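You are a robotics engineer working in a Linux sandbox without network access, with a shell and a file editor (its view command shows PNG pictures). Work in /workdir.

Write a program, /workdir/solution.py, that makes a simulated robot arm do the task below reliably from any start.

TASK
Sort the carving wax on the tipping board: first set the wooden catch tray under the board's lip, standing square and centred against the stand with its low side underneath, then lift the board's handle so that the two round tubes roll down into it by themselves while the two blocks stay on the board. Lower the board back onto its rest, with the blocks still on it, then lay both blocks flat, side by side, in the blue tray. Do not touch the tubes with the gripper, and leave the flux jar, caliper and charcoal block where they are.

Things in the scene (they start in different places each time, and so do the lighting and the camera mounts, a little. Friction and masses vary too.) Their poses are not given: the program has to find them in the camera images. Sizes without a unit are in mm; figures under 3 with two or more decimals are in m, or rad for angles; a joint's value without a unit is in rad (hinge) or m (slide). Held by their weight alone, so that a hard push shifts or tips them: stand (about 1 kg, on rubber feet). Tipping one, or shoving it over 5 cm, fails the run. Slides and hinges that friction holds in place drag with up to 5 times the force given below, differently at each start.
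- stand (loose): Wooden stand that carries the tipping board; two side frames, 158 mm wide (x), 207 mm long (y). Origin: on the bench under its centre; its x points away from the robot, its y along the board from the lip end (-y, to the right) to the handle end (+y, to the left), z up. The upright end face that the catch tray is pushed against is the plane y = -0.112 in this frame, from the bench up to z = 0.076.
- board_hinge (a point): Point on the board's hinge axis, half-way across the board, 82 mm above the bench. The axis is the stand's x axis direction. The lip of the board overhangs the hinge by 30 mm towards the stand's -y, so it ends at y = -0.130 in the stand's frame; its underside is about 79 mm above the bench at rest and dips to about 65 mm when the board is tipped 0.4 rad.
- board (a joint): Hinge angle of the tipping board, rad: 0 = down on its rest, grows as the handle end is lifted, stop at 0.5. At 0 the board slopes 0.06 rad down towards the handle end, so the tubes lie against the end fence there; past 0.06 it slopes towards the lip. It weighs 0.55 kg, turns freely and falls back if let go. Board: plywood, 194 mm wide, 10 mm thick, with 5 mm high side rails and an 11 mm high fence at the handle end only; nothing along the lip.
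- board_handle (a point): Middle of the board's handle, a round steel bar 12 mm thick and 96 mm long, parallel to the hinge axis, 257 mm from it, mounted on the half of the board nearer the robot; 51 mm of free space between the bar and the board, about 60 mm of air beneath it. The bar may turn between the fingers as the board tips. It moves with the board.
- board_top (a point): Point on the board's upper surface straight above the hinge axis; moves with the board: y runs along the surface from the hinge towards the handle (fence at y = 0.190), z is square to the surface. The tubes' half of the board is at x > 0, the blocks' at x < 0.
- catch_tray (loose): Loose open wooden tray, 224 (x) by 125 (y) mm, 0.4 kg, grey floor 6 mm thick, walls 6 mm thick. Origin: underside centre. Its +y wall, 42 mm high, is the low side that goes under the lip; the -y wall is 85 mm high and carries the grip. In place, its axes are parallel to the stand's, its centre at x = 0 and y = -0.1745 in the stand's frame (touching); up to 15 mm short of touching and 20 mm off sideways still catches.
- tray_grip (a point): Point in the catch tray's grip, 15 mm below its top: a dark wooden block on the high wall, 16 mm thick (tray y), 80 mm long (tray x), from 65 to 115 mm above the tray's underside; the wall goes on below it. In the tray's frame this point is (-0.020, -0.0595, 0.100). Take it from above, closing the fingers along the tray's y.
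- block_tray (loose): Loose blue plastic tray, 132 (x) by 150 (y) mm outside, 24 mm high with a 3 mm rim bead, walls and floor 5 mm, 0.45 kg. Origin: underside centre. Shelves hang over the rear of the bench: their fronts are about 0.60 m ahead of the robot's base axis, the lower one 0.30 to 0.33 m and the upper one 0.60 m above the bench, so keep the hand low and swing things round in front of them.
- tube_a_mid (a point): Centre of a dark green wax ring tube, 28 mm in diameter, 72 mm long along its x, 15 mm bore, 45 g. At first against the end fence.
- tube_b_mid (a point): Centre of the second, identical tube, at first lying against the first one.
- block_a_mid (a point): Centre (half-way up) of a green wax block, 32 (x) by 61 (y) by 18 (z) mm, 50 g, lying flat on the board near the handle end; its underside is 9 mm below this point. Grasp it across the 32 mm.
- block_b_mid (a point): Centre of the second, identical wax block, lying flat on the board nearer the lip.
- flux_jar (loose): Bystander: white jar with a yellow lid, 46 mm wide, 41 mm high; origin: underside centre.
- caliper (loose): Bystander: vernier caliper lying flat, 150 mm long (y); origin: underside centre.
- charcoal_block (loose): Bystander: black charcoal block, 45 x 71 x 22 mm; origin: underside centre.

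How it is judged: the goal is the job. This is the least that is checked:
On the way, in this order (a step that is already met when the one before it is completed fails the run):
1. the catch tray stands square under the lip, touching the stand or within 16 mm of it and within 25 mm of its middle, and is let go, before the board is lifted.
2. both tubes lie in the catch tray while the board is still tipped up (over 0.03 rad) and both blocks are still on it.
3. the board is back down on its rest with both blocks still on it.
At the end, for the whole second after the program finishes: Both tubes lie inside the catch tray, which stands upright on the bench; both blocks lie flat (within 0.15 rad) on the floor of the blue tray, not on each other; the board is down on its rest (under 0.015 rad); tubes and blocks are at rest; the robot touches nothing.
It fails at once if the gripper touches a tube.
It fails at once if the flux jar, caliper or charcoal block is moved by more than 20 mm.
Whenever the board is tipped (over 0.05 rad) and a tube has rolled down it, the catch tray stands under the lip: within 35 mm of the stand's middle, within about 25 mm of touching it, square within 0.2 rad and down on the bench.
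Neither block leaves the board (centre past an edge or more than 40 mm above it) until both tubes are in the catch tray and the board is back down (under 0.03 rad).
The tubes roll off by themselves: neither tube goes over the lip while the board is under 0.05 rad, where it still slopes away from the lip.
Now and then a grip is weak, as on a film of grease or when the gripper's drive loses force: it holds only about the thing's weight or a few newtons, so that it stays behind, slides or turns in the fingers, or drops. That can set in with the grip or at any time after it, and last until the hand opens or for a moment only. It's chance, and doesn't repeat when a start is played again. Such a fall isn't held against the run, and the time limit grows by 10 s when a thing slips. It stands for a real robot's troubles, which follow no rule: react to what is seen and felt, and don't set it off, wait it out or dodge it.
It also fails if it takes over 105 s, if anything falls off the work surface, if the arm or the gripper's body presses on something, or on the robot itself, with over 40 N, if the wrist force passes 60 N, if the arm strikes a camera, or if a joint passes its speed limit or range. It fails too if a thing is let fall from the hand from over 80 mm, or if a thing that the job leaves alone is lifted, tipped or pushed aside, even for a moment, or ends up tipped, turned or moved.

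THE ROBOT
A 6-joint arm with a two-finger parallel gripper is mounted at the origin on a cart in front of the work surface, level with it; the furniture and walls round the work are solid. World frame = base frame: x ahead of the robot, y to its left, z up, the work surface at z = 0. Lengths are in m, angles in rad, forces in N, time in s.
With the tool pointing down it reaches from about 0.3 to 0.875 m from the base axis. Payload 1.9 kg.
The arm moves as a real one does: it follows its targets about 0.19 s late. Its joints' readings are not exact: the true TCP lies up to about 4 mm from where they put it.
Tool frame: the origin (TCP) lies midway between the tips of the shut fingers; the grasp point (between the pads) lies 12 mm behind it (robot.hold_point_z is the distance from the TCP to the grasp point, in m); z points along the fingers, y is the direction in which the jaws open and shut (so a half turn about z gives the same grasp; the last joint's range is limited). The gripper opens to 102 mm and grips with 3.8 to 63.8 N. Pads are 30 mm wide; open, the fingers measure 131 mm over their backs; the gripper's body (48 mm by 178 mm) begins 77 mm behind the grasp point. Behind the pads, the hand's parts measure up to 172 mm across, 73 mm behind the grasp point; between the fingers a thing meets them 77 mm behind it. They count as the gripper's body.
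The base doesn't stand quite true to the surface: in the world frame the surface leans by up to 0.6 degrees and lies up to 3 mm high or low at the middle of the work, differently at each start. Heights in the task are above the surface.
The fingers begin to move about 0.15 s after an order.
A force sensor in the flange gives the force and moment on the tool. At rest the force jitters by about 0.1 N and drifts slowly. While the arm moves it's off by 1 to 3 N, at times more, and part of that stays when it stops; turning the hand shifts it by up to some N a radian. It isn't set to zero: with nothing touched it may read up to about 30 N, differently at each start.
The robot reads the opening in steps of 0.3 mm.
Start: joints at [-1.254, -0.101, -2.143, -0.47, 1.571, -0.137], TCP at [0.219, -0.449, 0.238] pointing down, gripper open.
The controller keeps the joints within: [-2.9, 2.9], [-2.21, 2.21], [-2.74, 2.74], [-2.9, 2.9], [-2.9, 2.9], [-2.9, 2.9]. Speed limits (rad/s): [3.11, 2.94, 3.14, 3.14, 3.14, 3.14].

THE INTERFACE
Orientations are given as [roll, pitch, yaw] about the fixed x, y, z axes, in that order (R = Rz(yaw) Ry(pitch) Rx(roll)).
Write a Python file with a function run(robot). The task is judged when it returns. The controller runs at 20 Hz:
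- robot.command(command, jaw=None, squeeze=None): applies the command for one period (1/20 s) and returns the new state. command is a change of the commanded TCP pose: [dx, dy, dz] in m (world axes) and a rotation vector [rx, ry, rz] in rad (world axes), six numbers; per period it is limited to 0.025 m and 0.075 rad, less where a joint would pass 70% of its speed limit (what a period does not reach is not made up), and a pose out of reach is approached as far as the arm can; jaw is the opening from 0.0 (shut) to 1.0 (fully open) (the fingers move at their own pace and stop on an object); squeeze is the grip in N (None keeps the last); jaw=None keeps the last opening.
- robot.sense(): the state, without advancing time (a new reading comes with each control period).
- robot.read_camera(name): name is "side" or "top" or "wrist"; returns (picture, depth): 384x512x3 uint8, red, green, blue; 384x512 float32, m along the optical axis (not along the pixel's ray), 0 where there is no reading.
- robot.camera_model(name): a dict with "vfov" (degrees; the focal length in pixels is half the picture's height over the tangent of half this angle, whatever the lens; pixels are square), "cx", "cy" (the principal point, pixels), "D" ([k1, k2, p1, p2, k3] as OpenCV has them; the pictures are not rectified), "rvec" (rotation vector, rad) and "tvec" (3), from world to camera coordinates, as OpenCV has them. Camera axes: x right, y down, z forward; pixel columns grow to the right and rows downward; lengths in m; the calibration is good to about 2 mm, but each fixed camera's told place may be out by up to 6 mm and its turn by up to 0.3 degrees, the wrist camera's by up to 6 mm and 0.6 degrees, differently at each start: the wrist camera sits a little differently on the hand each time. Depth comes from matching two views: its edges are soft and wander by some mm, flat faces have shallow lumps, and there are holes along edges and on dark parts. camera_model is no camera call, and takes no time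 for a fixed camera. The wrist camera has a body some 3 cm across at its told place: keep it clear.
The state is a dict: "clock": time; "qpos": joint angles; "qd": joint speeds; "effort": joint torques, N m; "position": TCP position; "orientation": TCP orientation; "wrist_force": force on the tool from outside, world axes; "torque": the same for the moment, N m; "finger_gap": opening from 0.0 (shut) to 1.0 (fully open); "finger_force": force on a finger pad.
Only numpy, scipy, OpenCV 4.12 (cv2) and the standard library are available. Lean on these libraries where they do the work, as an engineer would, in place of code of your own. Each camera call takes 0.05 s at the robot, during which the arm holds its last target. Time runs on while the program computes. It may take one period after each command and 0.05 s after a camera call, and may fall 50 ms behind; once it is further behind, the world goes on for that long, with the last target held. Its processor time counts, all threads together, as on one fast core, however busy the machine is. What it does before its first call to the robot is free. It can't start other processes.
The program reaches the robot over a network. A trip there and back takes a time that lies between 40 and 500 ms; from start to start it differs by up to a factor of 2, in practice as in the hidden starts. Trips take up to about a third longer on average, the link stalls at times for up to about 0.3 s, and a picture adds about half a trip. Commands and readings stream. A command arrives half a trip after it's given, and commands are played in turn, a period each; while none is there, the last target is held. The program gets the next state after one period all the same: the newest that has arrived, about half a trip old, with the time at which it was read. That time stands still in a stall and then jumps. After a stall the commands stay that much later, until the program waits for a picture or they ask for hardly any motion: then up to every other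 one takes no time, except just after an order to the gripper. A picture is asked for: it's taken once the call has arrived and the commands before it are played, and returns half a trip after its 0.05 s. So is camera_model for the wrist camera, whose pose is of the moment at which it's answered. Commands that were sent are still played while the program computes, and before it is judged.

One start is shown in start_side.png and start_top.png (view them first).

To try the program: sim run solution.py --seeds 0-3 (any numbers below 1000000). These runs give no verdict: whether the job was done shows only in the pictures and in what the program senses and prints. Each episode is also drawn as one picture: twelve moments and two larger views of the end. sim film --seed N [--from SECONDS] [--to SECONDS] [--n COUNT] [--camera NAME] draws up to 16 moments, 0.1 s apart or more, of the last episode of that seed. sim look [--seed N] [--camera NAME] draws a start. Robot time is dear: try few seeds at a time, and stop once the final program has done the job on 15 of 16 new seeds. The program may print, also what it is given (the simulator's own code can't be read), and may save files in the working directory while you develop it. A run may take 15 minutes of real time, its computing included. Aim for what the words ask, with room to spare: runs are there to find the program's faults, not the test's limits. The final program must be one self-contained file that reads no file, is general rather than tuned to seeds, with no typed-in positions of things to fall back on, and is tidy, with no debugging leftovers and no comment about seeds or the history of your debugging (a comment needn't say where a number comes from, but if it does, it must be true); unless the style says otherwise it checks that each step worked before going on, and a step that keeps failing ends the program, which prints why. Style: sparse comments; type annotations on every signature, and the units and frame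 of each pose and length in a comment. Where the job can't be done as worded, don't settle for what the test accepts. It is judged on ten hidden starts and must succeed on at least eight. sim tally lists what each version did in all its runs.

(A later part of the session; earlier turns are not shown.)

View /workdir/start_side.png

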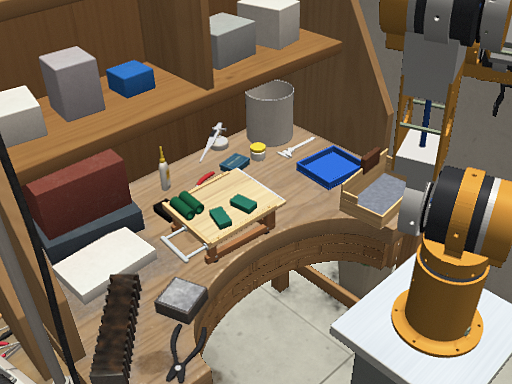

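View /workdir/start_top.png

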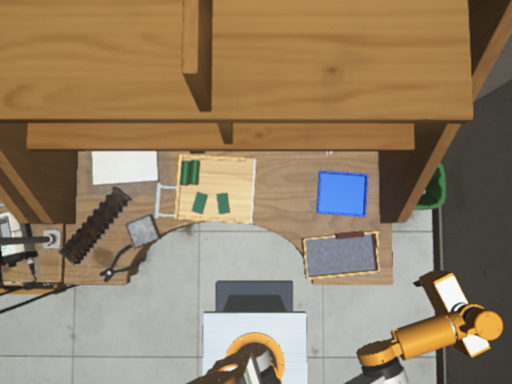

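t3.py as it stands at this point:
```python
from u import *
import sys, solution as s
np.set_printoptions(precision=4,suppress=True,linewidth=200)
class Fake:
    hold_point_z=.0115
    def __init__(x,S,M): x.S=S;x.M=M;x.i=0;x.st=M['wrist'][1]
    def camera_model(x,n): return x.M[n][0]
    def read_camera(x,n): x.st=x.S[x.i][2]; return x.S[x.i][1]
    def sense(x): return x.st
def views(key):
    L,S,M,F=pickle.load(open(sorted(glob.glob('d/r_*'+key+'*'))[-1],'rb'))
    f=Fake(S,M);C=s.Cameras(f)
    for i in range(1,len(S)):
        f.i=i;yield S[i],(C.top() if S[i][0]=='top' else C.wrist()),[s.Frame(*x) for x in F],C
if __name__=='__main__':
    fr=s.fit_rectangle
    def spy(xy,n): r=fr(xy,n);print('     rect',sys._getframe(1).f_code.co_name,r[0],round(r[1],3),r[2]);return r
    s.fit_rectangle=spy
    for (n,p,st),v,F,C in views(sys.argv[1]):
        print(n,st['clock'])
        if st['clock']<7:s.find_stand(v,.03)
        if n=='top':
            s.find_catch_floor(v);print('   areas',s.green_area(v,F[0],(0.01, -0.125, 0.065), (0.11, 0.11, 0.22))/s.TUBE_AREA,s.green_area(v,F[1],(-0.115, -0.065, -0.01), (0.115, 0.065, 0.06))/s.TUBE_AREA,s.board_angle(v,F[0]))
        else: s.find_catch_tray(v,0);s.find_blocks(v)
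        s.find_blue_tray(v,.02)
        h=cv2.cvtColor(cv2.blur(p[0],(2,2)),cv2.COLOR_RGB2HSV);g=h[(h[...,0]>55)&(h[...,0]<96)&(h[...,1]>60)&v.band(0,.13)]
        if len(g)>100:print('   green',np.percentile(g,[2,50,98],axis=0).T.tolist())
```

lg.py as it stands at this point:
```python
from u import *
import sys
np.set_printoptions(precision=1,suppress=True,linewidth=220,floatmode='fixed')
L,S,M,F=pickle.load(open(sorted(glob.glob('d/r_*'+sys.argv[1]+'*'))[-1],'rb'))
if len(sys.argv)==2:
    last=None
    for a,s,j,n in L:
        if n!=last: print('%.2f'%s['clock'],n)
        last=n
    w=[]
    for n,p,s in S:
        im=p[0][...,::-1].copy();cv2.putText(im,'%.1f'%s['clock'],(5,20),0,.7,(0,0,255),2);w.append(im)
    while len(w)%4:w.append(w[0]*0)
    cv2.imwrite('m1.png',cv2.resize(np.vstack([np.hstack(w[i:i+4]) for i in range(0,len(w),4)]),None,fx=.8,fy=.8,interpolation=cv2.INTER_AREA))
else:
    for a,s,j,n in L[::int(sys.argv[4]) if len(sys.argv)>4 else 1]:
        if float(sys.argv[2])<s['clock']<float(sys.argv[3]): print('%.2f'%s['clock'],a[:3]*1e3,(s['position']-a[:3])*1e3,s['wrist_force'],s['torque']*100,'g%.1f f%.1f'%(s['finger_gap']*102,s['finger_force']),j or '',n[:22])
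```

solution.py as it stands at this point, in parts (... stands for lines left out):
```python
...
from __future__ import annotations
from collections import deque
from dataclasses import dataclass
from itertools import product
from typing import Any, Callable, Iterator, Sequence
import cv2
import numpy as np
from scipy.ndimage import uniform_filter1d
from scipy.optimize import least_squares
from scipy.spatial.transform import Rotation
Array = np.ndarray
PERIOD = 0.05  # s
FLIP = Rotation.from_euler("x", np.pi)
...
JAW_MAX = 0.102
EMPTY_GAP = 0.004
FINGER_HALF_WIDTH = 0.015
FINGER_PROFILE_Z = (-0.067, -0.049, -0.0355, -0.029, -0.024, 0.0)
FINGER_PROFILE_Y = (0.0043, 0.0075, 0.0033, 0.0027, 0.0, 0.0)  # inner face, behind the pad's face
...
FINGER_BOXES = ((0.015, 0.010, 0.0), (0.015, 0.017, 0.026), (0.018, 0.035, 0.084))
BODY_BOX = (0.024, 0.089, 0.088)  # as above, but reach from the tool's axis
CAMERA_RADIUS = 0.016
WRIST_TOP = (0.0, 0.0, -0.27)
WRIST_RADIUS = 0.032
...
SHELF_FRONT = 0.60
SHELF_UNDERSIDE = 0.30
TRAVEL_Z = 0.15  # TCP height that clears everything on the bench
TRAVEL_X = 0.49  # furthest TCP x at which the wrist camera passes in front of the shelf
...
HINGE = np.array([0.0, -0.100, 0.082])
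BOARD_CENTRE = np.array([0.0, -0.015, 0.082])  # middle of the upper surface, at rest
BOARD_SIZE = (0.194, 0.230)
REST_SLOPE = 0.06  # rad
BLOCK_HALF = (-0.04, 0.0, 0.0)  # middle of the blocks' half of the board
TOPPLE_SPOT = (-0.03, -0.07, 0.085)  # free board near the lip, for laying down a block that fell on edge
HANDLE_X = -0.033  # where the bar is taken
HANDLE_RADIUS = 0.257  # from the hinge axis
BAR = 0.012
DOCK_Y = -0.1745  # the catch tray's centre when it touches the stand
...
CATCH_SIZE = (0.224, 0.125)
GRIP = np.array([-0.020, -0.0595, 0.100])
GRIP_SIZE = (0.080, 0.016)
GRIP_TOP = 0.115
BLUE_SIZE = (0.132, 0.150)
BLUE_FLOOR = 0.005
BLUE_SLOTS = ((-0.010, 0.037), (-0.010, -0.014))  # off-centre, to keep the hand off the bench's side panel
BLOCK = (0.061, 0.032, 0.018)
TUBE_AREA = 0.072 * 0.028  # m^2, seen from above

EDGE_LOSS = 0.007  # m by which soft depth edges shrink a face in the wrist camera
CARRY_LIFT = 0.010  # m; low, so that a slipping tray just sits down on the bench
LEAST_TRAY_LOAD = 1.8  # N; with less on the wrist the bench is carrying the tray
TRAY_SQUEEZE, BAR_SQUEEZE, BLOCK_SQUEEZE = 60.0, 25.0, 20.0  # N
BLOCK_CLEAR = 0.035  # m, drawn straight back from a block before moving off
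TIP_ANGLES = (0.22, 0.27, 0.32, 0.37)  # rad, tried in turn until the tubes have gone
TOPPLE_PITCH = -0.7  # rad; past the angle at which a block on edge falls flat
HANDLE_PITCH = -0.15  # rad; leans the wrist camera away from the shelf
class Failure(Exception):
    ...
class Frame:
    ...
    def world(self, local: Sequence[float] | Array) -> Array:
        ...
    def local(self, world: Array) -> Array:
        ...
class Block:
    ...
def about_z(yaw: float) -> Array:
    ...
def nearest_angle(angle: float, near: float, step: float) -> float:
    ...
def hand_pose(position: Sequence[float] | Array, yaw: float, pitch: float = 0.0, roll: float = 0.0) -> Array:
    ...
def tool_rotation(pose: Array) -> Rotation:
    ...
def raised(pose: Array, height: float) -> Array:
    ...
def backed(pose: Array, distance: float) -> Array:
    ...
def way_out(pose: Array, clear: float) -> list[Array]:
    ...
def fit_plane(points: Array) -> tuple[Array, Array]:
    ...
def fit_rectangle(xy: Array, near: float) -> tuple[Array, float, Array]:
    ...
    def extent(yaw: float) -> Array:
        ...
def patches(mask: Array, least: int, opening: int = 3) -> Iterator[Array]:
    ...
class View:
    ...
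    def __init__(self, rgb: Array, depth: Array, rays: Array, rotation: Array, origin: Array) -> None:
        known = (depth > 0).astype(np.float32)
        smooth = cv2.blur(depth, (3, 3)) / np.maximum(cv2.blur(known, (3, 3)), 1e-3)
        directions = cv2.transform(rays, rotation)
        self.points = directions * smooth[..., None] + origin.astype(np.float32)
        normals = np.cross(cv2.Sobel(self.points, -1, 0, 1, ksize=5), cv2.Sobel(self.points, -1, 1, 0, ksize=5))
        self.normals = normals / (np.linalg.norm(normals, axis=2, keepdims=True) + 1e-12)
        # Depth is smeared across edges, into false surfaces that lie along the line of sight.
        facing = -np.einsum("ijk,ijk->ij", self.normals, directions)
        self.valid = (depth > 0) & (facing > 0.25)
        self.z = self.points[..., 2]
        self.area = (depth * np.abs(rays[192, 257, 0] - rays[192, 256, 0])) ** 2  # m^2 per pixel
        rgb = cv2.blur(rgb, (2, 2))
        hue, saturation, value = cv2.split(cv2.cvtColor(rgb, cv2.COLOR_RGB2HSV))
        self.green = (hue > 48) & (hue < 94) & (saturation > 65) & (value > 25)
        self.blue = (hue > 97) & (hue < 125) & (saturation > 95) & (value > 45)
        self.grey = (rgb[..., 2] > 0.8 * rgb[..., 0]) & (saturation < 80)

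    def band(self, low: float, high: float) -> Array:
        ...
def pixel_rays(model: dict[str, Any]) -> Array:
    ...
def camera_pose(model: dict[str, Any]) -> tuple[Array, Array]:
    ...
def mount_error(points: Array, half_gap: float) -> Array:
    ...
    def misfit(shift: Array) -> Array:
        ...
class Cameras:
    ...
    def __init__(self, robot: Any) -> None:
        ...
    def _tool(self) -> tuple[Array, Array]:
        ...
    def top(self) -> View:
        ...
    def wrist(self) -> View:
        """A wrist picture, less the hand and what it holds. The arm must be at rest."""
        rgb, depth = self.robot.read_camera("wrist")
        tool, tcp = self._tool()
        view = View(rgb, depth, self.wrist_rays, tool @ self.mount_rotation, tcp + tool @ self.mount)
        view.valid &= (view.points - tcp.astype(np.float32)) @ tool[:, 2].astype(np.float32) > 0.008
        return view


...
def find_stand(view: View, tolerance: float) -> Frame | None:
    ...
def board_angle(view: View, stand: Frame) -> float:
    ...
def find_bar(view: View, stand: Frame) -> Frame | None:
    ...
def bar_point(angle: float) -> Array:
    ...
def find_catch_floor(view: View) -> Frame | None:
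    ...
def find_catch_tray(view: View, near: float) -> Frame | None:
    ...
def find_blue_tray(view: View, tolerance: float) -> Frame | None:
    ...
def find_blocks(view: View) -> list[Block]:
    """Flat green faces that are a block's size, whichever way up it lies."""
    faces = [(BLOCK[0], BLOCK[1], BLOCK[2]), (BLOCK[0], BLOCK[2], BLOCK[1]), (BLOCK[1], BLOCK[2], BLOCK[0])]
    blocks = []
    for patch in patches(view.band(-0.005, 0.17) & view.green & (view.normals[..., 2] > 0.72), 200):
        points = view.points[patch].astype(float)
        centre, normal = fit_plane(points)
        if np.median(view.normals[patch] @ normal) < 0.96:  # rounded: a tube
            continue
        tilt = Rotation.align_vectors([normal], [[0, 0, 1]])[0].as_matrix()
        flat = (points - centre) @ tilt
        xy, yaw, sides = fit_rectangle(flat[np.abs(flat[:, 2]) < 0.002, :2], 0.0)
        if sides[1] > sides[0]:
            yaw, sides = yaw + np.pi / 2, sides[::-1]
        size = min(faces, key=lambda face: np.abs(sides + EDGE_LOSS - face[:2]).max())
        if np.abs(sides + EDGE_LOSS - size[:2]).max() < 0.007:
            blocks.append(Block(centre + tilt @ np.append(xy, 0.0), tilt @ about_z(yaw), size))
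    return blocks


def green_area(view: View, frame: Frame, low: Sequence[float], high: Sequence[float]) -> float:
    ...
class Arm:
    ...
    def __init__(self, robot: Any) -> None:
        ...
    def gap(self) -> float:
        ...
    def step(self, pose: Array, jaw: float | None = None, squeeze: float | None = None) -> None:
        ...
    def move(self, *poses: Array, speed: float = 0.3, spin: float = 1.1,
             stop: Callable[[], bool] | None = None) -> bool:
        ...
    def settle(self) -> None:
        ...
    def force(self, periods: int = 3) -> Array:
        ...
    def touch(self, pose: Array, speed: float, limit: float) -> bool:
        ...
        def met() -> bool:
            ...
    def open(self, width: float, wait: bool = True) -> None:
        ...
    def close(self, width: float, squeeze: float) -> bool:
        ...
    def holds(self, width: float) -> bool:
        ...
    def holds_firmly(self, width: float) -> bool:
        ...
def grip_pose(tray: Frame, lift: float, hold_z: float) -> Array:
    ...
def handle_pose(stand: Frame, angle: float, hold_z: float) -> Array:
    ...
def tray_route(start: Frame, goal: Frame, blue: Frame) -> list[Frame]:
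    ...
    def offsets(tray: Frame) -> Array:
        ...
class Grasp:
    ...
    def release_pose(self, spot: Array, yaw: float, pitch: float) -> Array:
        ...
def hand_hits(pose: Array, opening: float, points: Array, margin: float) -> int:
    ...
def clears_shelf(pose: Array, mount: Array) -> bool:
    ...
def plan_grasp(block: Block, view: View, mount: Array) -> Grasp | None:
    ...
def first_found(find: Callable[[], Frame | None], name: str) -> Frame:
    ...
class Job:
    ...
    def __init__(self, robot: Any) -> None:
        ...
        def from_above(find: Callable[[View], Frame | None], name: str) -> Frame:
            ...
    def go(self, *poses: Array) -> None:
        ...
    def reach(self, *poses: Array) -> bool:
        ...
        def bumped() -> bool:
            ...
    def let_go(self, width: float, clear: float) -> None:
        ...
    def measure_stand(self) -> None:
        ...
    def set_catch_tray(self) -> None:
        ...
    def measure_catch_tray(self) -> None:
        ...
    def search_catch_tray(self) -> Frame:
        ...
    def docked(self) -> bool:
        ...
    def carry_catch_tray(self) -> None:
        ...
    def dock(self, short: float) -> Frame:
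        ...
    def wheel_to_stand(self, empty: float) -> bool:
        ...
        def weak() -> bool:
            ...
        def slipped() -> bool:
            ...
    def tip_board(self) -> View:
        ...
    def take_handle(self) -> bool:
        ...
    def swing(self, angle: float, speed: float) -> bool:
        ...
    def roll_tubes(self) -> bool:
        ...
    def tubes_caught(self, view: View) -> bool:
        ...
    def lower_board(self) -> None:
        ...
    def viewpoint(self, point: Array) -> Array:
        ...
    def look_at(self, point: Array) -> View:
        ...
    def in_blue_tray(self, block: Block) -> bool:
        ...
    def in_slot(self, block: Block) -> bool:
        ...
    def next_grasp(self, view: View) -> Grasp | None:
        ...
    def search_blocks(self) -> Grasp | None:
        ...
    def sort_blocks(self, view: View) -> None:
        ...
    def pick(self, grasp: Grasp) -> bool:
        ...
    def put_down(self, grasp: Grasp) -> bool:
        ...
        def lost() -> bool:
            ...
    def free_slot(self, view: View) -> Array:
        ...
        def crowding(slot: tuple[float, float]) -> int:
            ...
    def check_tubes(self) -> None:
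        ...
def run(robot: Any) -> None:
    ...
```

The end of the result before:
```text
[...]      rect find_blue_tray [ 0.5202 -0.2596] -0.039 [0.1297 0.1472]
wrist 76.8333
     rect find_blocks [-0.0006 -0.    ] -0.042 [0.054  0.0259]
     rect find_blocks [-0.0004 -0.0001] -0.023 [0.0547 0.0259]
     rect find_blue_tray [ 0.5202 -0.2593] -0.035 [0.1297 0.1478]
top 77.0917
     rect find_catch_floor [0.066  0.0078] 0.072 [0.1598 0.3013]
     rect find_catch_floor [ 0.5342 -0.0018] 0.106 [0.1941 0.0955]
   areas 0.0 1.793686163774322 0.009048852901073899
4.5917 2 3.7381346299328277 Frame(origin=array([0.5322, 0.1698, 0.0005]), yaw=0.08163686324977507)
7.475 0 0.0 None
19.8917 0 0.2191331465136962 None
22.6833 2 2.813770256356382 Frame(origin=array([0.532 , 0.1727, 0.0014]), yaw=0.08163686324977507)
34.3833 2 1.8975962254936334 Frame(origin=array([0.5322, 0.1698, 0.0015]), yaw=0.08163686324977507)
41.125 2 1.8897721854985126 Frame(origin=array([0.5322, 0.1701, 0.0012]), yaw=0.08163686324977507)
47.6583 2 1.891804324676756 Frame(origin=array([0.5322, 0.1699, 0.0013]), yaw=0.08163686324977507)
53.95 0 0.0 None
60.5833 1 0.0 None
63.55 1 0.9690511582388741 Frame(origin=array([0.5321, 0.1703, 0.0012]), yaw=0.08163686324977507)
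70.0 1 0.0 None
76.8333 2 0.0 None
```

```bash
cd /workdir; python3 - <<'E'
s=open('solution.py').read()
def rep(a,b):
    global s
    assert s.count(a)==1,(s.count(a),a)
    s=s.replace(a,b)
rep('''        if np.median(view.normals[patch] @ normal) < 0.96:  # rounded: a tube
            continue
''','')
rep('''        xy, yaw, sides = fit_rectangle(flat[np.abs(flat[:, 2]) < 0.002, :2], 0.0)
''','''        on_face = np.abs(flat[:, 2]) < 0.002
        xy, yaw, sides = fit_rectangle(flat[on_face, :2], 0.0)
''')
rep('''        if np.abs(sides + EDGE_LOSS - size[:2]).max() < 0.007:
            blocks.append(Block(centre + tilt @ np.append(xy, 0.0), tilt @ about_z(yaw), size))
''','''        if np.abs(sides + EDGE_LOSS - size[:2]).max() > 0.007:
            continue
        block = Block(centre + tilt @ np.append(xy, 0.0), tilt @ about_z(yaw), size)
        across = (points - block.top) @ block.axes[:, 1]
        middle = on_face & (np.abs(across) < 0.3 * sides[1])
        bend = np.polyfit(across[middle], view.normals[patch][middle] @ block.axes[:, 1], 1)[0]  # 1/m
        cut_off = size[2] != BLOCK[2] and np.any(patch & view.fringe)  # part of a large face looks like a small one
        if bend < 0.5 / TUBE_RADIUS and not cut_off:
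            blocks.append(block)
''')
rep("TUBE_AREA =","TUBE_RADIUS = 0.014\nTUBE_AREA =")
rep('''        self.z = self.points[..., 2]
''','''        self.fringe = np.zeros(depth.shape, bool)  # pixels next to the hand or the picture's border
        self.z = self.points[..., 2]
''')
rep('''        view.valid &= (view.points - tcp.astype(np.float32)) @ tool[:, 2].astype(np.float32) > 0.008
''','''        hand = (view.points - tcp.astype(np.float32)) @ tool[:, 2].astype(np.float32) < 0.008
        view.valid &= ~hand
        view.fringe = cv2.dilate((hand & (depth > 0)).astype(np.uint8), np.ones((15, 15), np.uint8), borderValue=1) > 0
''')
open('solution.py','w').write(s)
E
python3 - <<'E'
from t3 import *
pf=np.polyfit
def spy(*a): r=pf(*a);print('   bend',r[0].round(1));return r
np.polyfit=spy
for (n,p,st),v,F,C in views('17267'):
    if n=='wrist':
        print(st['clock'],[b.size for b in s.find_blocks(v)])
        if 22<st['clock']<23 or st['clock']<5:
            for patch in s.patches(v.band(0,.17)&v.green&(v.normals[...,2]>.93),200):
                P=v.points[patch];a=P[:,1]-P[:,1].mean();m=abs(a)<.003;print('   strip',P.mean(0),pf(a[m],v.normals[patch][m,1],1)[0])
E
python3 mkdev.py; sim run dev.py --seeds 2-4
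```

```text
   bend 1.1
   bend -1.3
4.5917 [(0.061, 0.032, 0.018), (0.061, 0.032, 0.018)]
   strip [0.4904 0.124  0.1029] -9.357826100934476
   strip [0.4857 0.206  0.0977] 5.50694248799431
   strip [0.564  0.2509 0.1046] 35.00799137521805
   strip [0.569  0.2237 0.1064] 54.798544424865874
7.475 []
19.8917 []
   bend -0.5
   bend 14.0
22.6833 [(0.061, 0.032, 0.018)]
   strip [0.4877 0.2087 0.0978] -1.5665390815719622
   strip [0.568  0.2532 0.105 ] 52.87740596345875
   strip [0.572  0.2256 0.1066] 51.11934625755424
   strip [0.4833 0.1352 0.1022] -6.7920173741874414
   bend 0.1
   bend -0.6
34.3833 [(0.061, 0.032, 0.018), (0.061, 0.032, 0.018)]
   bend 1.6
   bend 2.2
   bend 72.9
   bend 73.5
41.125 [(0.061, 0.032, 0.018), (0.061, 0.032, 0.018)]
   bend 0.8
   bend 0.8
   bend 68.9
   bend 77.3
47.6583 [(0.061, 0.032, 0.018), (0.061, 0.032, 0.018)]
53.95 []
   bend -0.2
60.5833 [(0.061, 0.032, 0.018)]
   bend -0.7
63.55 [(0.061, 0.032, 0.018)]
   bend -0.3
70.0 [(0.061, 0.032, 0.018)]
   bend -0.6
   bend 3.0
76.8333 [(0.061, 0.032, 0.018), (0.061, 0.032, 0.018)]
seed 2: ran (66.68 s)
  peaks (forces smoothed over 0.04 s; joint_speed as a share of its limit): {'wrist_N': 8.15, 'joint_speed': 0.57}
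  printed:
    0.8 __init__ 
    4.5 measure_stand 
    16.8 touch True
    18.1 touch False
    19.4 carry_catch_tray 
    catch tray: 1 mm off centre, 3 mm short, -0.00 rad askew
    26.2 take_handle True
    29.1 roll_tubes True
    32.4 touch True
    34.0 lower_board 
    39.7 pick True
    45.8 touch True
    47.5 put_down True
    55.4 pick True
    61.8 touch False
    63.5 put_down True
    done: tubes in the catch tray, board down, blocks in the blue tray
    Frame(origin=array([0.5278, 0.1327, 0.0029]), yaw=-0.049893662745448944) Frame(origin=array([ 0.5076, -0.2574, -0.0012]), yaw=0.032777047909125334) [ 0.0784  0.0171 -0.1709]
    d/r_1799218032_13266.pkl
seed 3: ran (67.63 s, 0.05 s of it while the program computed)
  peaks (forces smoothed over 0.04 s; joint_speed as a share of its limit): {'wrist_N': 10.77, 'joint_speed': 0.59}
  printed:
    0.5 __init__ 
    3.9 measure_stand 
    14.9 touch True
    15.8 touch True
    17.2 carry_catch_tray 
    catch tray: -1 mm off centre, 1 mm short, 0.00 rad askew
    23.5 take_handle True
    26.2 roll_tubes True
    29.2 touch True
    30.7 lower_board 
    36.5 touch False
    37.9 pick False
    the grip on a block was weak
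    42.7 pick True
    48.3 touch True
    50.0 put_down True
    57.3 pick True
    63.2 touch True
    64.8 put_down True
    done: tubes in the catch tray, board down, blocks in the blue tray
    Frame(origin=array([ 0.5237,  0.1294, -0.0004]), yaw=0.021614401984648323) Frame(origin=array([ 0.5186, -0.2623, -0.0021]), yaw=0.055832499519132064) [ 0.0736  0.0176 -0.1669]
    d/r_1799218034_12937.pkl
seed 4: ran (63.38 s, 0.05 s of it while the program computed)
  peaks (forces smoothed over 0.04 s; joint_speed as a share of its limit): {'wrist_N': 6.54, 'joint_speed': 0.58}
  printed:
    0.6 __init__ 
    4.2 measure_stand 
    15.1 touch True
    16.3 touch True
    17.6 carry_catch_tray 
    catch tray: -0 mm off centre, 3 mm short, 0.00 rad askew
    24.1 take_handle True
    26.8 roll_tubes True
    29.9 touch True
    31.3 lower_board 
    37.0 pick True
    43.1 touch True
    44.8 put_down True
    52.5 pick True
    58.8 touch True
    60.4 put_down True
    done: tubes in the catch tray, board down, blocks in the blue tray
    Frame(origin=array([0.5383, 0.1464, 0.0041]), yaw=-0.04471793956839099) Frame(origin=array([ 0.5109, -0.264 ,  0.0045]), yaw=0.093726642258733) [ 0.0726  0.0177 -0.1746]
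    d/r_1799218027_14640.pkl
seed 2 drawn, picture: /workdir/pics/film_6_2.png
seed 3 drawn, picture: /workdir/pics/film_6_3.png
seed 4 drawn, picture: /workdir/pics/film_6_4.png
3 run
```

```bash
cd /workdir; cat > clr.py <<'E'
from t3 import *
for key in sys.argv[1:]:
    L,S,M,F=pickle.load(open(sorted(glob.glob('d/r_*'+key+'*'))[-1],'rb'))
    pan=[]
    for (n,p,st),v,Fr,C in views(key):
        if n=='wrist' and st['position'][1]<-.2 and st['clock']>30:
            P=v.points[v.band(.03,.2)&(v.points[...,1]<-.35)&(v.points[...,0]>.47)&(v.points[...,0]<.58)]
            if len(P)>100: pan.append(np.median(P[:,1]))
    cam=1;wr=1;by=1
    for a,st,j,n in L:
        R=Rot.from_euler('xyz',st['orientation']);p=st['position']
        c=p+R.apply(C.mount);d=np.hypot(max(.6-c[0],0),max(.3-c[2],0))-.016
        if d<cam:cam=d;ct=st['clock']
        wr=min(wr,.6-(p+R.apply([0,0,-.29]))[0]-.03)
        B=p+R.apply([[x,y,z] for x in(-.024,.024) for y in(-.089,.089) for z in(-.088,-.185)])
        B=B[B[:,0]>.41+np.maximum(B[:,2]-.15,0)*.45]
        if len(B) and B[:,1].min()<by:by=B[:,1].min();bt=st['clock']
    print(key,'cam-shelf %.3f @%.1f wrist %.3f body y %.3f @%.1f panel %.3f'%(cam,ct,wr,by,bt,np.mean(pan)))
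E
python3 clr.py 17267 13266 12937 14640; python3 lg.py 13266 15.6 18.4 2|cut -c1-130; python3 lg.py 14640 14 16 2|cut -c1-130;python3 lg.py 12937 34 37 2|cut -c1-130
python3 -c "
import cv2,numpy as np
cv2.imwrite('m1.png',np.vstack([cv2.imread(f'pics/film_6_{i}.png')[675:] for i in (2,3,4)]))"
```

View /workdir/m1.png

```text
17267 cam-shelf 0.015 @13.5 wrist 0.038 body y -0.366 @71.2 panel -0.392
13266 cam-shelf 0.015 @63.7 wrist 0.072 body y -0.364 @59.4 panel -0.394
12937 cam-shelf 0.019 @64.9 wrist 0.061 body y -0.369 @60.7 panel -0.392
14640 cam-shelf 0.008 @34.8 wrist 0.062 body y -0.372 @56.2 panel -0.392
15.64 [ 495.8 -106.7   96.4] [ 0.1 -1.7  0.8] [ -0.7  -3.9 -26.5] [19.5  1.7  0.7] g15.7 f59.9  move<touch<w<carry_cat
15.73 [ 495.9 -106.0   96.4] [ 0.0 -2.3  0.8] [ -0.4  -4.1 -26.3] [20.1  1.0 -0.3] g15.7 f59.9  move<touch<w<carry_cat
15.85 [ 495.9 -105.3   96.4] [ 0.0 -2.8  0.8] [ -1.0  -3.8 -26.5] [19.4  1.9 -0.3] g15.7 f59.9  move<touch<w<carry_cat
15.94 [ 495.9 -104.6   96.4] [-0.0 -3.0  0.6] [ -0.5  -3.6 -26.4] [19.6  0.5 -0.3] g15.7 f59.9  move<touch<w<carry_cat
16.02 [ 496.0 -103.9   96.4] [-0.0 -3.2  0.6] [ -0.6  -4.6 -26.0] [19.2  1.5 -0.6] g15.7 f59.9  move<touch<w<carry_cat
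16.10 [ 496.0 -103.2   96.4] [-0.1 -3.3  0.5] [ -1.1  -3.7 -26.5] [20.2  1.2  0.1] g15.7 f59.9  move<touch<w<carry_cat
16.21 [ 496.1 -102.5   96.4] [-0.1 -3.3  0.4] [ -0.2  -4.2 -26.9] [20.0  1.2 -0.1] g15.7 f59.9  move<touch<w<carry_cat
16.34 [ 496.1 -101.9   96.4] [-0.2 -3.1  0.3] [ -0.6  -4.5 -26.8] [20.6  1.0 -0.5] g15.7 f59.9  move<touch<w<carry_cat
16.46 [ 496.1 -101.2   96.4] [-0.1 -3.0  0.5] [ -0.8  -4.0 -27.4] [20.5  1.5  0.8] g15.7 f59.9  move<touch<w<carry_cat
16.54 [ 496.2 -100.5   96.4] [-0.0 -3.1  0.7] [ -0.7  -4.6 -27.0] [20.3  2.0  0.2] g15.7 f59.9  move<touch<w<carry_cat
16.61 [496.2 -99.9  96.4] [-0.0 -3.3  0.7] [ -1.0  -4.4 -27.0] [ 3.0  3.8 -6.5] g15.7 f59.9  move<touch<w<carry_cat
16.75 [496.2 -99.8  96.4] [-0.0 -3.1  0.8] [ -1.6  -7.3 -26.7] [-52.0  17.4 -20.8] g15.7 f60.0  touch<w<carry_catch_tr
16.79 [ 496.1 -102.2   96.4] [ 0.1 -0.6  0.9] [ -1.6  -8.3 -26.9] [-69.7  21.2 -26.7] g15.7 f60.0  move<touch<w<carry_cat
16.95 [ 496.0 -103.4   96.4] [0.3 1.4 1.0] [ -0.4  -9.3 -27.2] [-101.6   -2.2  -48.7] g15.7 f60.0  force<touch<w<carry_ca
17.05 [ 496.0 -103.4   96.4] [0.4 2.2 1.0] [ -0.1  -8.8 -27.8] [-101.6  -12.2  -52.6] g15.7 f60.1  force<touch<w<carry_ca
17.12 [ 496.0 -103.4   95.8] [0.4 2.5 1.5] [  0.1  -8.3 -27.7] [-101.6  -13.8  -53.6] g15.7 f60.1  move<touch<w<carry_cat
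17.19 [ 496.0 -103.4   94.6] [0.4 2.5 2.8] [ -0.0  -9.0 -27.7] [-108.1  -17.0  -57.4] g15.7 f60.1  move<touch<w<carry_cat
17.32 [ 496.0 -103.4   93.4] [0.3 1.8 3.9] [ -0.6  -5.5 -27.4] [-30.3   2.1 -19.6] g15.7 f60.0  move<touch<w<carry_cat
17.44 [ 496.0 -103.4   92.2] [0.1 1.3 4.8] [ -0.9  -4.1 -27.8] [20.4  0.9 -0.8] g15.7 f59.9  move<touch<w<carry_cat
17.55 [ 496.0 -103.4   91.0] [-0.0  0.8  5.0] [ -0.7  -3.6 -27.0] [19.9  0.8 -0.7] g15.7 f59.9  move<touch<w<carry_cat
17.62 [ 496.0 -103.4   90.1] [0.1 0.4 5.2] [ -0.5  -4.2 -26.6] [20.2  2.0 -0.4] g15.7 f59.9  move<touch<w<carry_cat
17.75 [ 496.0 -103.4   89.9] [ 0.3 -0.1  4.0] [ -1.1  -3.7 -27.6] [19.8  1.3 -0.2] g15.7 f59.9  touch<w<carry_catch_tr
17.82 [ 496.0 -103.4   89.9] [ 0.5 -0.3  3.4] [ -0.5  -3.8 -26.8] [19.6  0.4 -0.6] g15.7 f59.9  touch<w<carry_catch_tr
17.94 [ 496.0 -103.4   89.9] [ 0.4 -0.4  2.0] [ -0.8  -4.0 -26.8] [19.6  1.3 -0.3] g15.7 f59.9  touch<w<carry_catch_tr
18.06 [ 496.0 -103.4   89.9] [ 0.2 -0.4  1.0] [ -0.8  -3.7 -26.7] [20.2  2.1 -0.3] g15.7 f59.9  touch<w<carry_catch_tr
18.12 [ 496.0 -103.4   89.9] [ 0.2 -0.4  0.9] [ -0.7  -3.6 -26.4] [19.9  1.4  0.3] g15.7 f59.9  open<let_go<carry_catc
18.25 [ 496.0 -103.4   89.9] [ 0.3 -0.5  0.9] [ -0.4  -3.5 -26.0] [19.4  1.4 -0.2] g15.7 f59.9  open<let_go<carry_catc
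18.34 [ 496.0 -103.4   89.9] [ 0.2 -0.5  0.9] [ -0.2  -3.4 -26.4] [19.1  2.1  0.3] g15.7 f59.9  open<let_go<carry_catc
14.10 [507.6 -92.8  98.6] [ 0.2 -0.7  0.9] [-14.4  -3.7  -9.0] [-24.8  45.7  -5.1] g15.7 f59.9  force<touch<w<carry_ca
14.19 [507.6 -92.5  98.6] [ 0.2 -1.1  0.9] [-14.0  -3.6  -9.0] [-23.4  45.0  -4.7] g15.7 f59.9  move<touch<w<carry_cat
14.31 [507.7 -91.8  98.6] [ 0.1 -1.7  0.8] [-14.4  -3.3  -9.1] [-23.1  45.0  -4.8] g15.7 f59.9  move<touch<w<carry_cat
14.39 [507.7 -91.1  98.6] [ 0.1 -2.3  0.8] [-14.6  -3.4  -9.3] [-23.5  45.7  -6.1] g15.7 f59.9  move<touch<w<carry_cat
14.47 [507.7 -90.4  98.6] [ 0.0 -2.8  0.8] [-14.2  -3.8  -8.7] [-24.0  44.5  -5.3] g15.7 f59.9  move<touch<w<carry_cat
14.61 [507.8 -89.7  98.6] [ 0.0 -2.8  0.7] [-14.1  -3.8  -8.6] [-23.8  45.5  -5.2] g15.7 f59.9  move<touch<w<carry_cat
14.70 [507.8 -89.0  98.6] [-0.0 -2.8  0.6] [-14.6  -3.5  -9.3] [-24.0  44.9  -5.1] g15.7 f59.9  move<touch<w<carry_cat
14.80 [507.8 -88.3  98.6] [-0.1 -2.8  0.5] [-14.1  -4.1  -8.9] [-24.6  45.3  -4.9] g15.7 f59.9  move<touch<w<carry_cat
14.91 [507.8 -87.6  98.6] [-0.1 -2.9  0.4] [-14.5  -4.8  -9.5] [-47.4  47.8 -12.6] g15.7 f59.9  move<touch<w<carry_cat
15.00 [507.8 -88.4  98.6] [-0.0 -1.8  0.4] [-14.8  -6.2  -9.0] [-83.3  55.5 -20.9] g15.7 f60.0  move<touch<w<carry_cat
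15.11 [507.7 -90.9  98.6] [0.1 1.0 0.6] [-15.5  -8.1  -9.0] [-135.1   70.3  -30.9] g15.7 f60.0  move<touch<w<carry_cat
15.18 [507.7 -90.9  98.6] [0.1 1.4 0.7] [-15.0  -8.4  -9.7] [-147.1   54.7  -43.1] g15.7 f60.0  force<touch<w<carry_ca
15.30 [507.7 -90.9  98.4] [0.2 1.7 1.0] [-13.7  -7.4 -10.6] [-152.9   39.9  -50.3] g15.7 f60.1  move<touch<w<carry_cat
15.39 [507.7 -90.9  97.4] [0.2 1.4 2.0] [-13.8  -7.2  -9.6] [-128.2   43.7  -42.1] g15.7 f60.0  move<touch<w<carry_cat
15.51 [507.7 -90.9  96.2] [0.1 0.9 3.2] [-14.4  -5.0 -10.0] [-68.9  48.7 -19.3] g15.7 f60.0  move<touch<w<carry_cat
15.60 [507.7 -90.9  95.0] [0.1 0.7 4.2] [-14.4  -4.0  -8.7] [-39.5  42.9 -13.2] g15.7 f59.9  move<touch<w<carry_cat
15.69 [507.7 -90.9  93.8] [0.2 0.5 4.9] [-15.1  -3.3  -8.6] [-23.1  45.7  -5.4] g15.7 f59.9  move<touch<w<carry_cat
15.81 [507.7 -90.9  92.6] [0.4 0.2 4.8] [-15.0  -3.3  -8.6] [-24.0  47.0  -5.0] g15.7 f59.9  move<touch<w<carry_cat
15.90 [507.7 -90.9  92.1] [ 0.5 -0.0  4.3] [-14.5  -3.7  -8.7] [-23.2  47.1  -5.6] g15.7 f59.9  move<touch<w<carry_cat
15.97 [507.7 -90.9  92.1] [ 0.6 -0.2  3.7] [-14.8  -3.0  -9.4] [-22.0  45.5  -6.9] g15.7 f59.9  touch<w<carry_catch_tr
34.04 [480.8  86.3  89.5] [ 0.0  1.0 18.8] [ 6.3 -1.0  1.2] [ 5.0 -7.0  1.9] g54.0 f0.0  move<reach<pick<w
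34.13 [480.9  86.2  87.1] [-0.2  1.0 15.4] [ 5.8 -0.2  0.7] [ 6.4 -7.7  2.4] g54.0 f0.0  move<reach<pick<w
34.23 [480.9  86.2  87.1] [-0.1  0.6  9.9] [6.4 0.1 1.1] [ 5.5 -8.4  1.8] g54.0 f0.0  settle<reach<pick<w
34.34 [480.9  86.2  87.1] [-0.3 -0.0  3.7] [6.3 0.4 0.1] [ 5.6 -7.7  3.2] g54.0 f0.0  settle<reach<pick<w
34.43 [480.9  86.2  87.1] [-0.4 -0.3  1.3] [5.2 0.1 0.6] [ 6.5 -7.1  2.5] g54.0 f0.0  settle<reach<pick<w
34.53 [480.9  86.2  87.1] [ 0.0 -0.4  1.0] [6.5 0.8 0.3] [ 5.3 -7.3  2.4] g54.0 f0.0  settle<reach<pick<w
34.62 [480.9  86.2  87.1] [ 0.4 -0.4  1.3] [5.8 0.3 0.1] [ 5.9 -6.7  2.3] g54.0 f0.0  close<pick<w<sort_bloc
34.74 [480.9  86.2  87.1] [ 0.4 -0.4  1.2] [6.1 0.2 0.1] [ 5.3 -7.2  2.2] g54.0 f0.0  close<pick<w<sort_bloc
34.83 [480.9  86.2  87.1] [ 0.3 -0.4  1.0] [6.1 0.7 0.4] [ 6.0 -8.0  2.1] g54.0 f0.0  close<pick<w<sort_bloc
34.92 [480.9  86.2  87.1] [ 0.2 -0.4  0.8] [6.0 0.4 0.3] [ 6.1 -7.8  2.1] g45.8 f0.0  close<pick<w<sort_bloc
35.02 [480.9  86.2  87.1] [ 0.2 -0.5  0.7] [5.7 0.2 1.1] [4.3 4.2 1.5] g31.9 f20.0  close<pick<w<sort_bloc
35.14 [480.9  86.2  87.1] [ 0.2 -0.4  0.7] [5.2 0.0 1.7] [3.0 8.4 0.2] g31.9 f20.0  close<pick<w<sort_bloc
35.24 [480.8  86.3  89.7] [ 0.2 -0.6 -1.9] [ 6.0  0.2 -0.0] [ 4.2 -9.1  3.2] g31.9 f2.1  move<pick<w<sort_block
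35.31 [480.8  86.3  89.7] [ 0.2 -0.6 -1.9] [5.5 0.0 0.4] [ 4.6 -8.6  2.2] g31.9 f1.7  settle<pick<w<sort_blo
35.42 [480.8  86.3  89.7] [ 0.2 -0.6 -1.9] [5.7 0.0 0.2] [  4.9 -10.9   1.9] g31.9 f1.7  settle<pick<w<sort_blo
35.52 [480.8  86.3  89.7] [-0.2 -0.6 -1.0] [ 5.7  0.4 -0.4] [10.0 -7.7  1.6] g31.9 f1.7  settle<pick<w<sort_blo
35.62 [480.8  86.3  89.7] [-0.1 -0.6 -0.0] [ 6.1 -0.2  0.2] [ 9.8 -7.6  2.1] g31.9 f1.7  settle<pick<w<sort_blo
35.74 [480.8  86.3  89.7] [-0.2 -0.6  0.2] [ 6.6  0.2 -0.0] [  7.9 -11.0   2.2] g31.9 f1.7  move<pick<w<sort_block
35.83 [480.8  86.3  89.7] [-0.2 -0.6  0.2] [6.5 0.0 0.4] [ 6.5 -5.9  2.2] g31.9 f1.7  force<touch<w<pick
35.93 [480.8  86.3  89.7] [-0.1 -0.6  0.3] [ 6.1 -0.0  0.3] [ 3.1 -4.9  1.4] g31.9 f1.7  force<touch<w<pick
36.03 [480.9  86.3  88.2] [-0.0 -0.6  1.9] [ 6.0 -0.0  0.1] [ 3.3 -5.0  1.9] g31.9 f1.7  move<touch<w<pick
36.14 [480.9  86.2  86.3] [ 0.1 -0.5  3.9] [ 6.0 -0.2 -0.1] [ 3.7 -4.6  1.3] g31.9 f1.7  move<touch<w<pick
36.22 [480.9  86.2  86.1] [ 0.0 -0.5  4.0] [5.7 0.1 0.1] [ 3.3 -5.3  2.1] g31.9 f1.7  touch<w<pick<w
36.34 [480.9  86.2  86.1] [ 0.5 -0.5  3.2] [5.5 0.4 0.8] [-0.4 -6.5  2.2] g32.1 f1.7  touch<w<pick<w
36.43 [480.9  86.2  86.1] [ 0.5 -0.4  1.8] [5.2 0.2 0.6] [-0.1 -7.3  1.8] g32.1 f1.7  touch<w<pick<w
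36.52 [480.9  86.2  86.1] [ 0.5 -0.5  1.1] [ 5.9 -0.1  0.6] [-1.2 -7.9  1.7] g32.1 f1.7  touch<w<pick<w
36.64 [480.9  86.2  86.1] [ 0.4 -0.5  0.9] [5.8 0.2 0.8] [ 1.0 -9.4  2.3] g31.9 f1.7  open<pick<w<sort_block
36.73 [480.9  86.2  86.1] [ 0.4 -0.5  0.9] [6.3 0.2 0.6] [  3.2 -10.1   2.6] g31.9 f1.7  open<pick<w<sort_block
36.81 [480.9  86.2  86.1] [ 0.3 -0.4  0.8] [6.0 0.3 0.5] [ 5.3 -9.9  2.4] g31.9 f1.7  open<pick<w<sort_block
36.94 [480.9  86.2  86.1] [ 0.2 -0.5  0.7] [6.4 0.1 0.5] [ 5.4 -7.3  2.7] g50.6 f0.0  open<pick<w<sort_block
36.95 [480.9  86.2  86.1] [ 0.2 -0.5  0.7] [6.1 0.3 0.3] [ 5.2 -7.5  1.5] g51.2 f0.0  open<pick<w<sort_block
```

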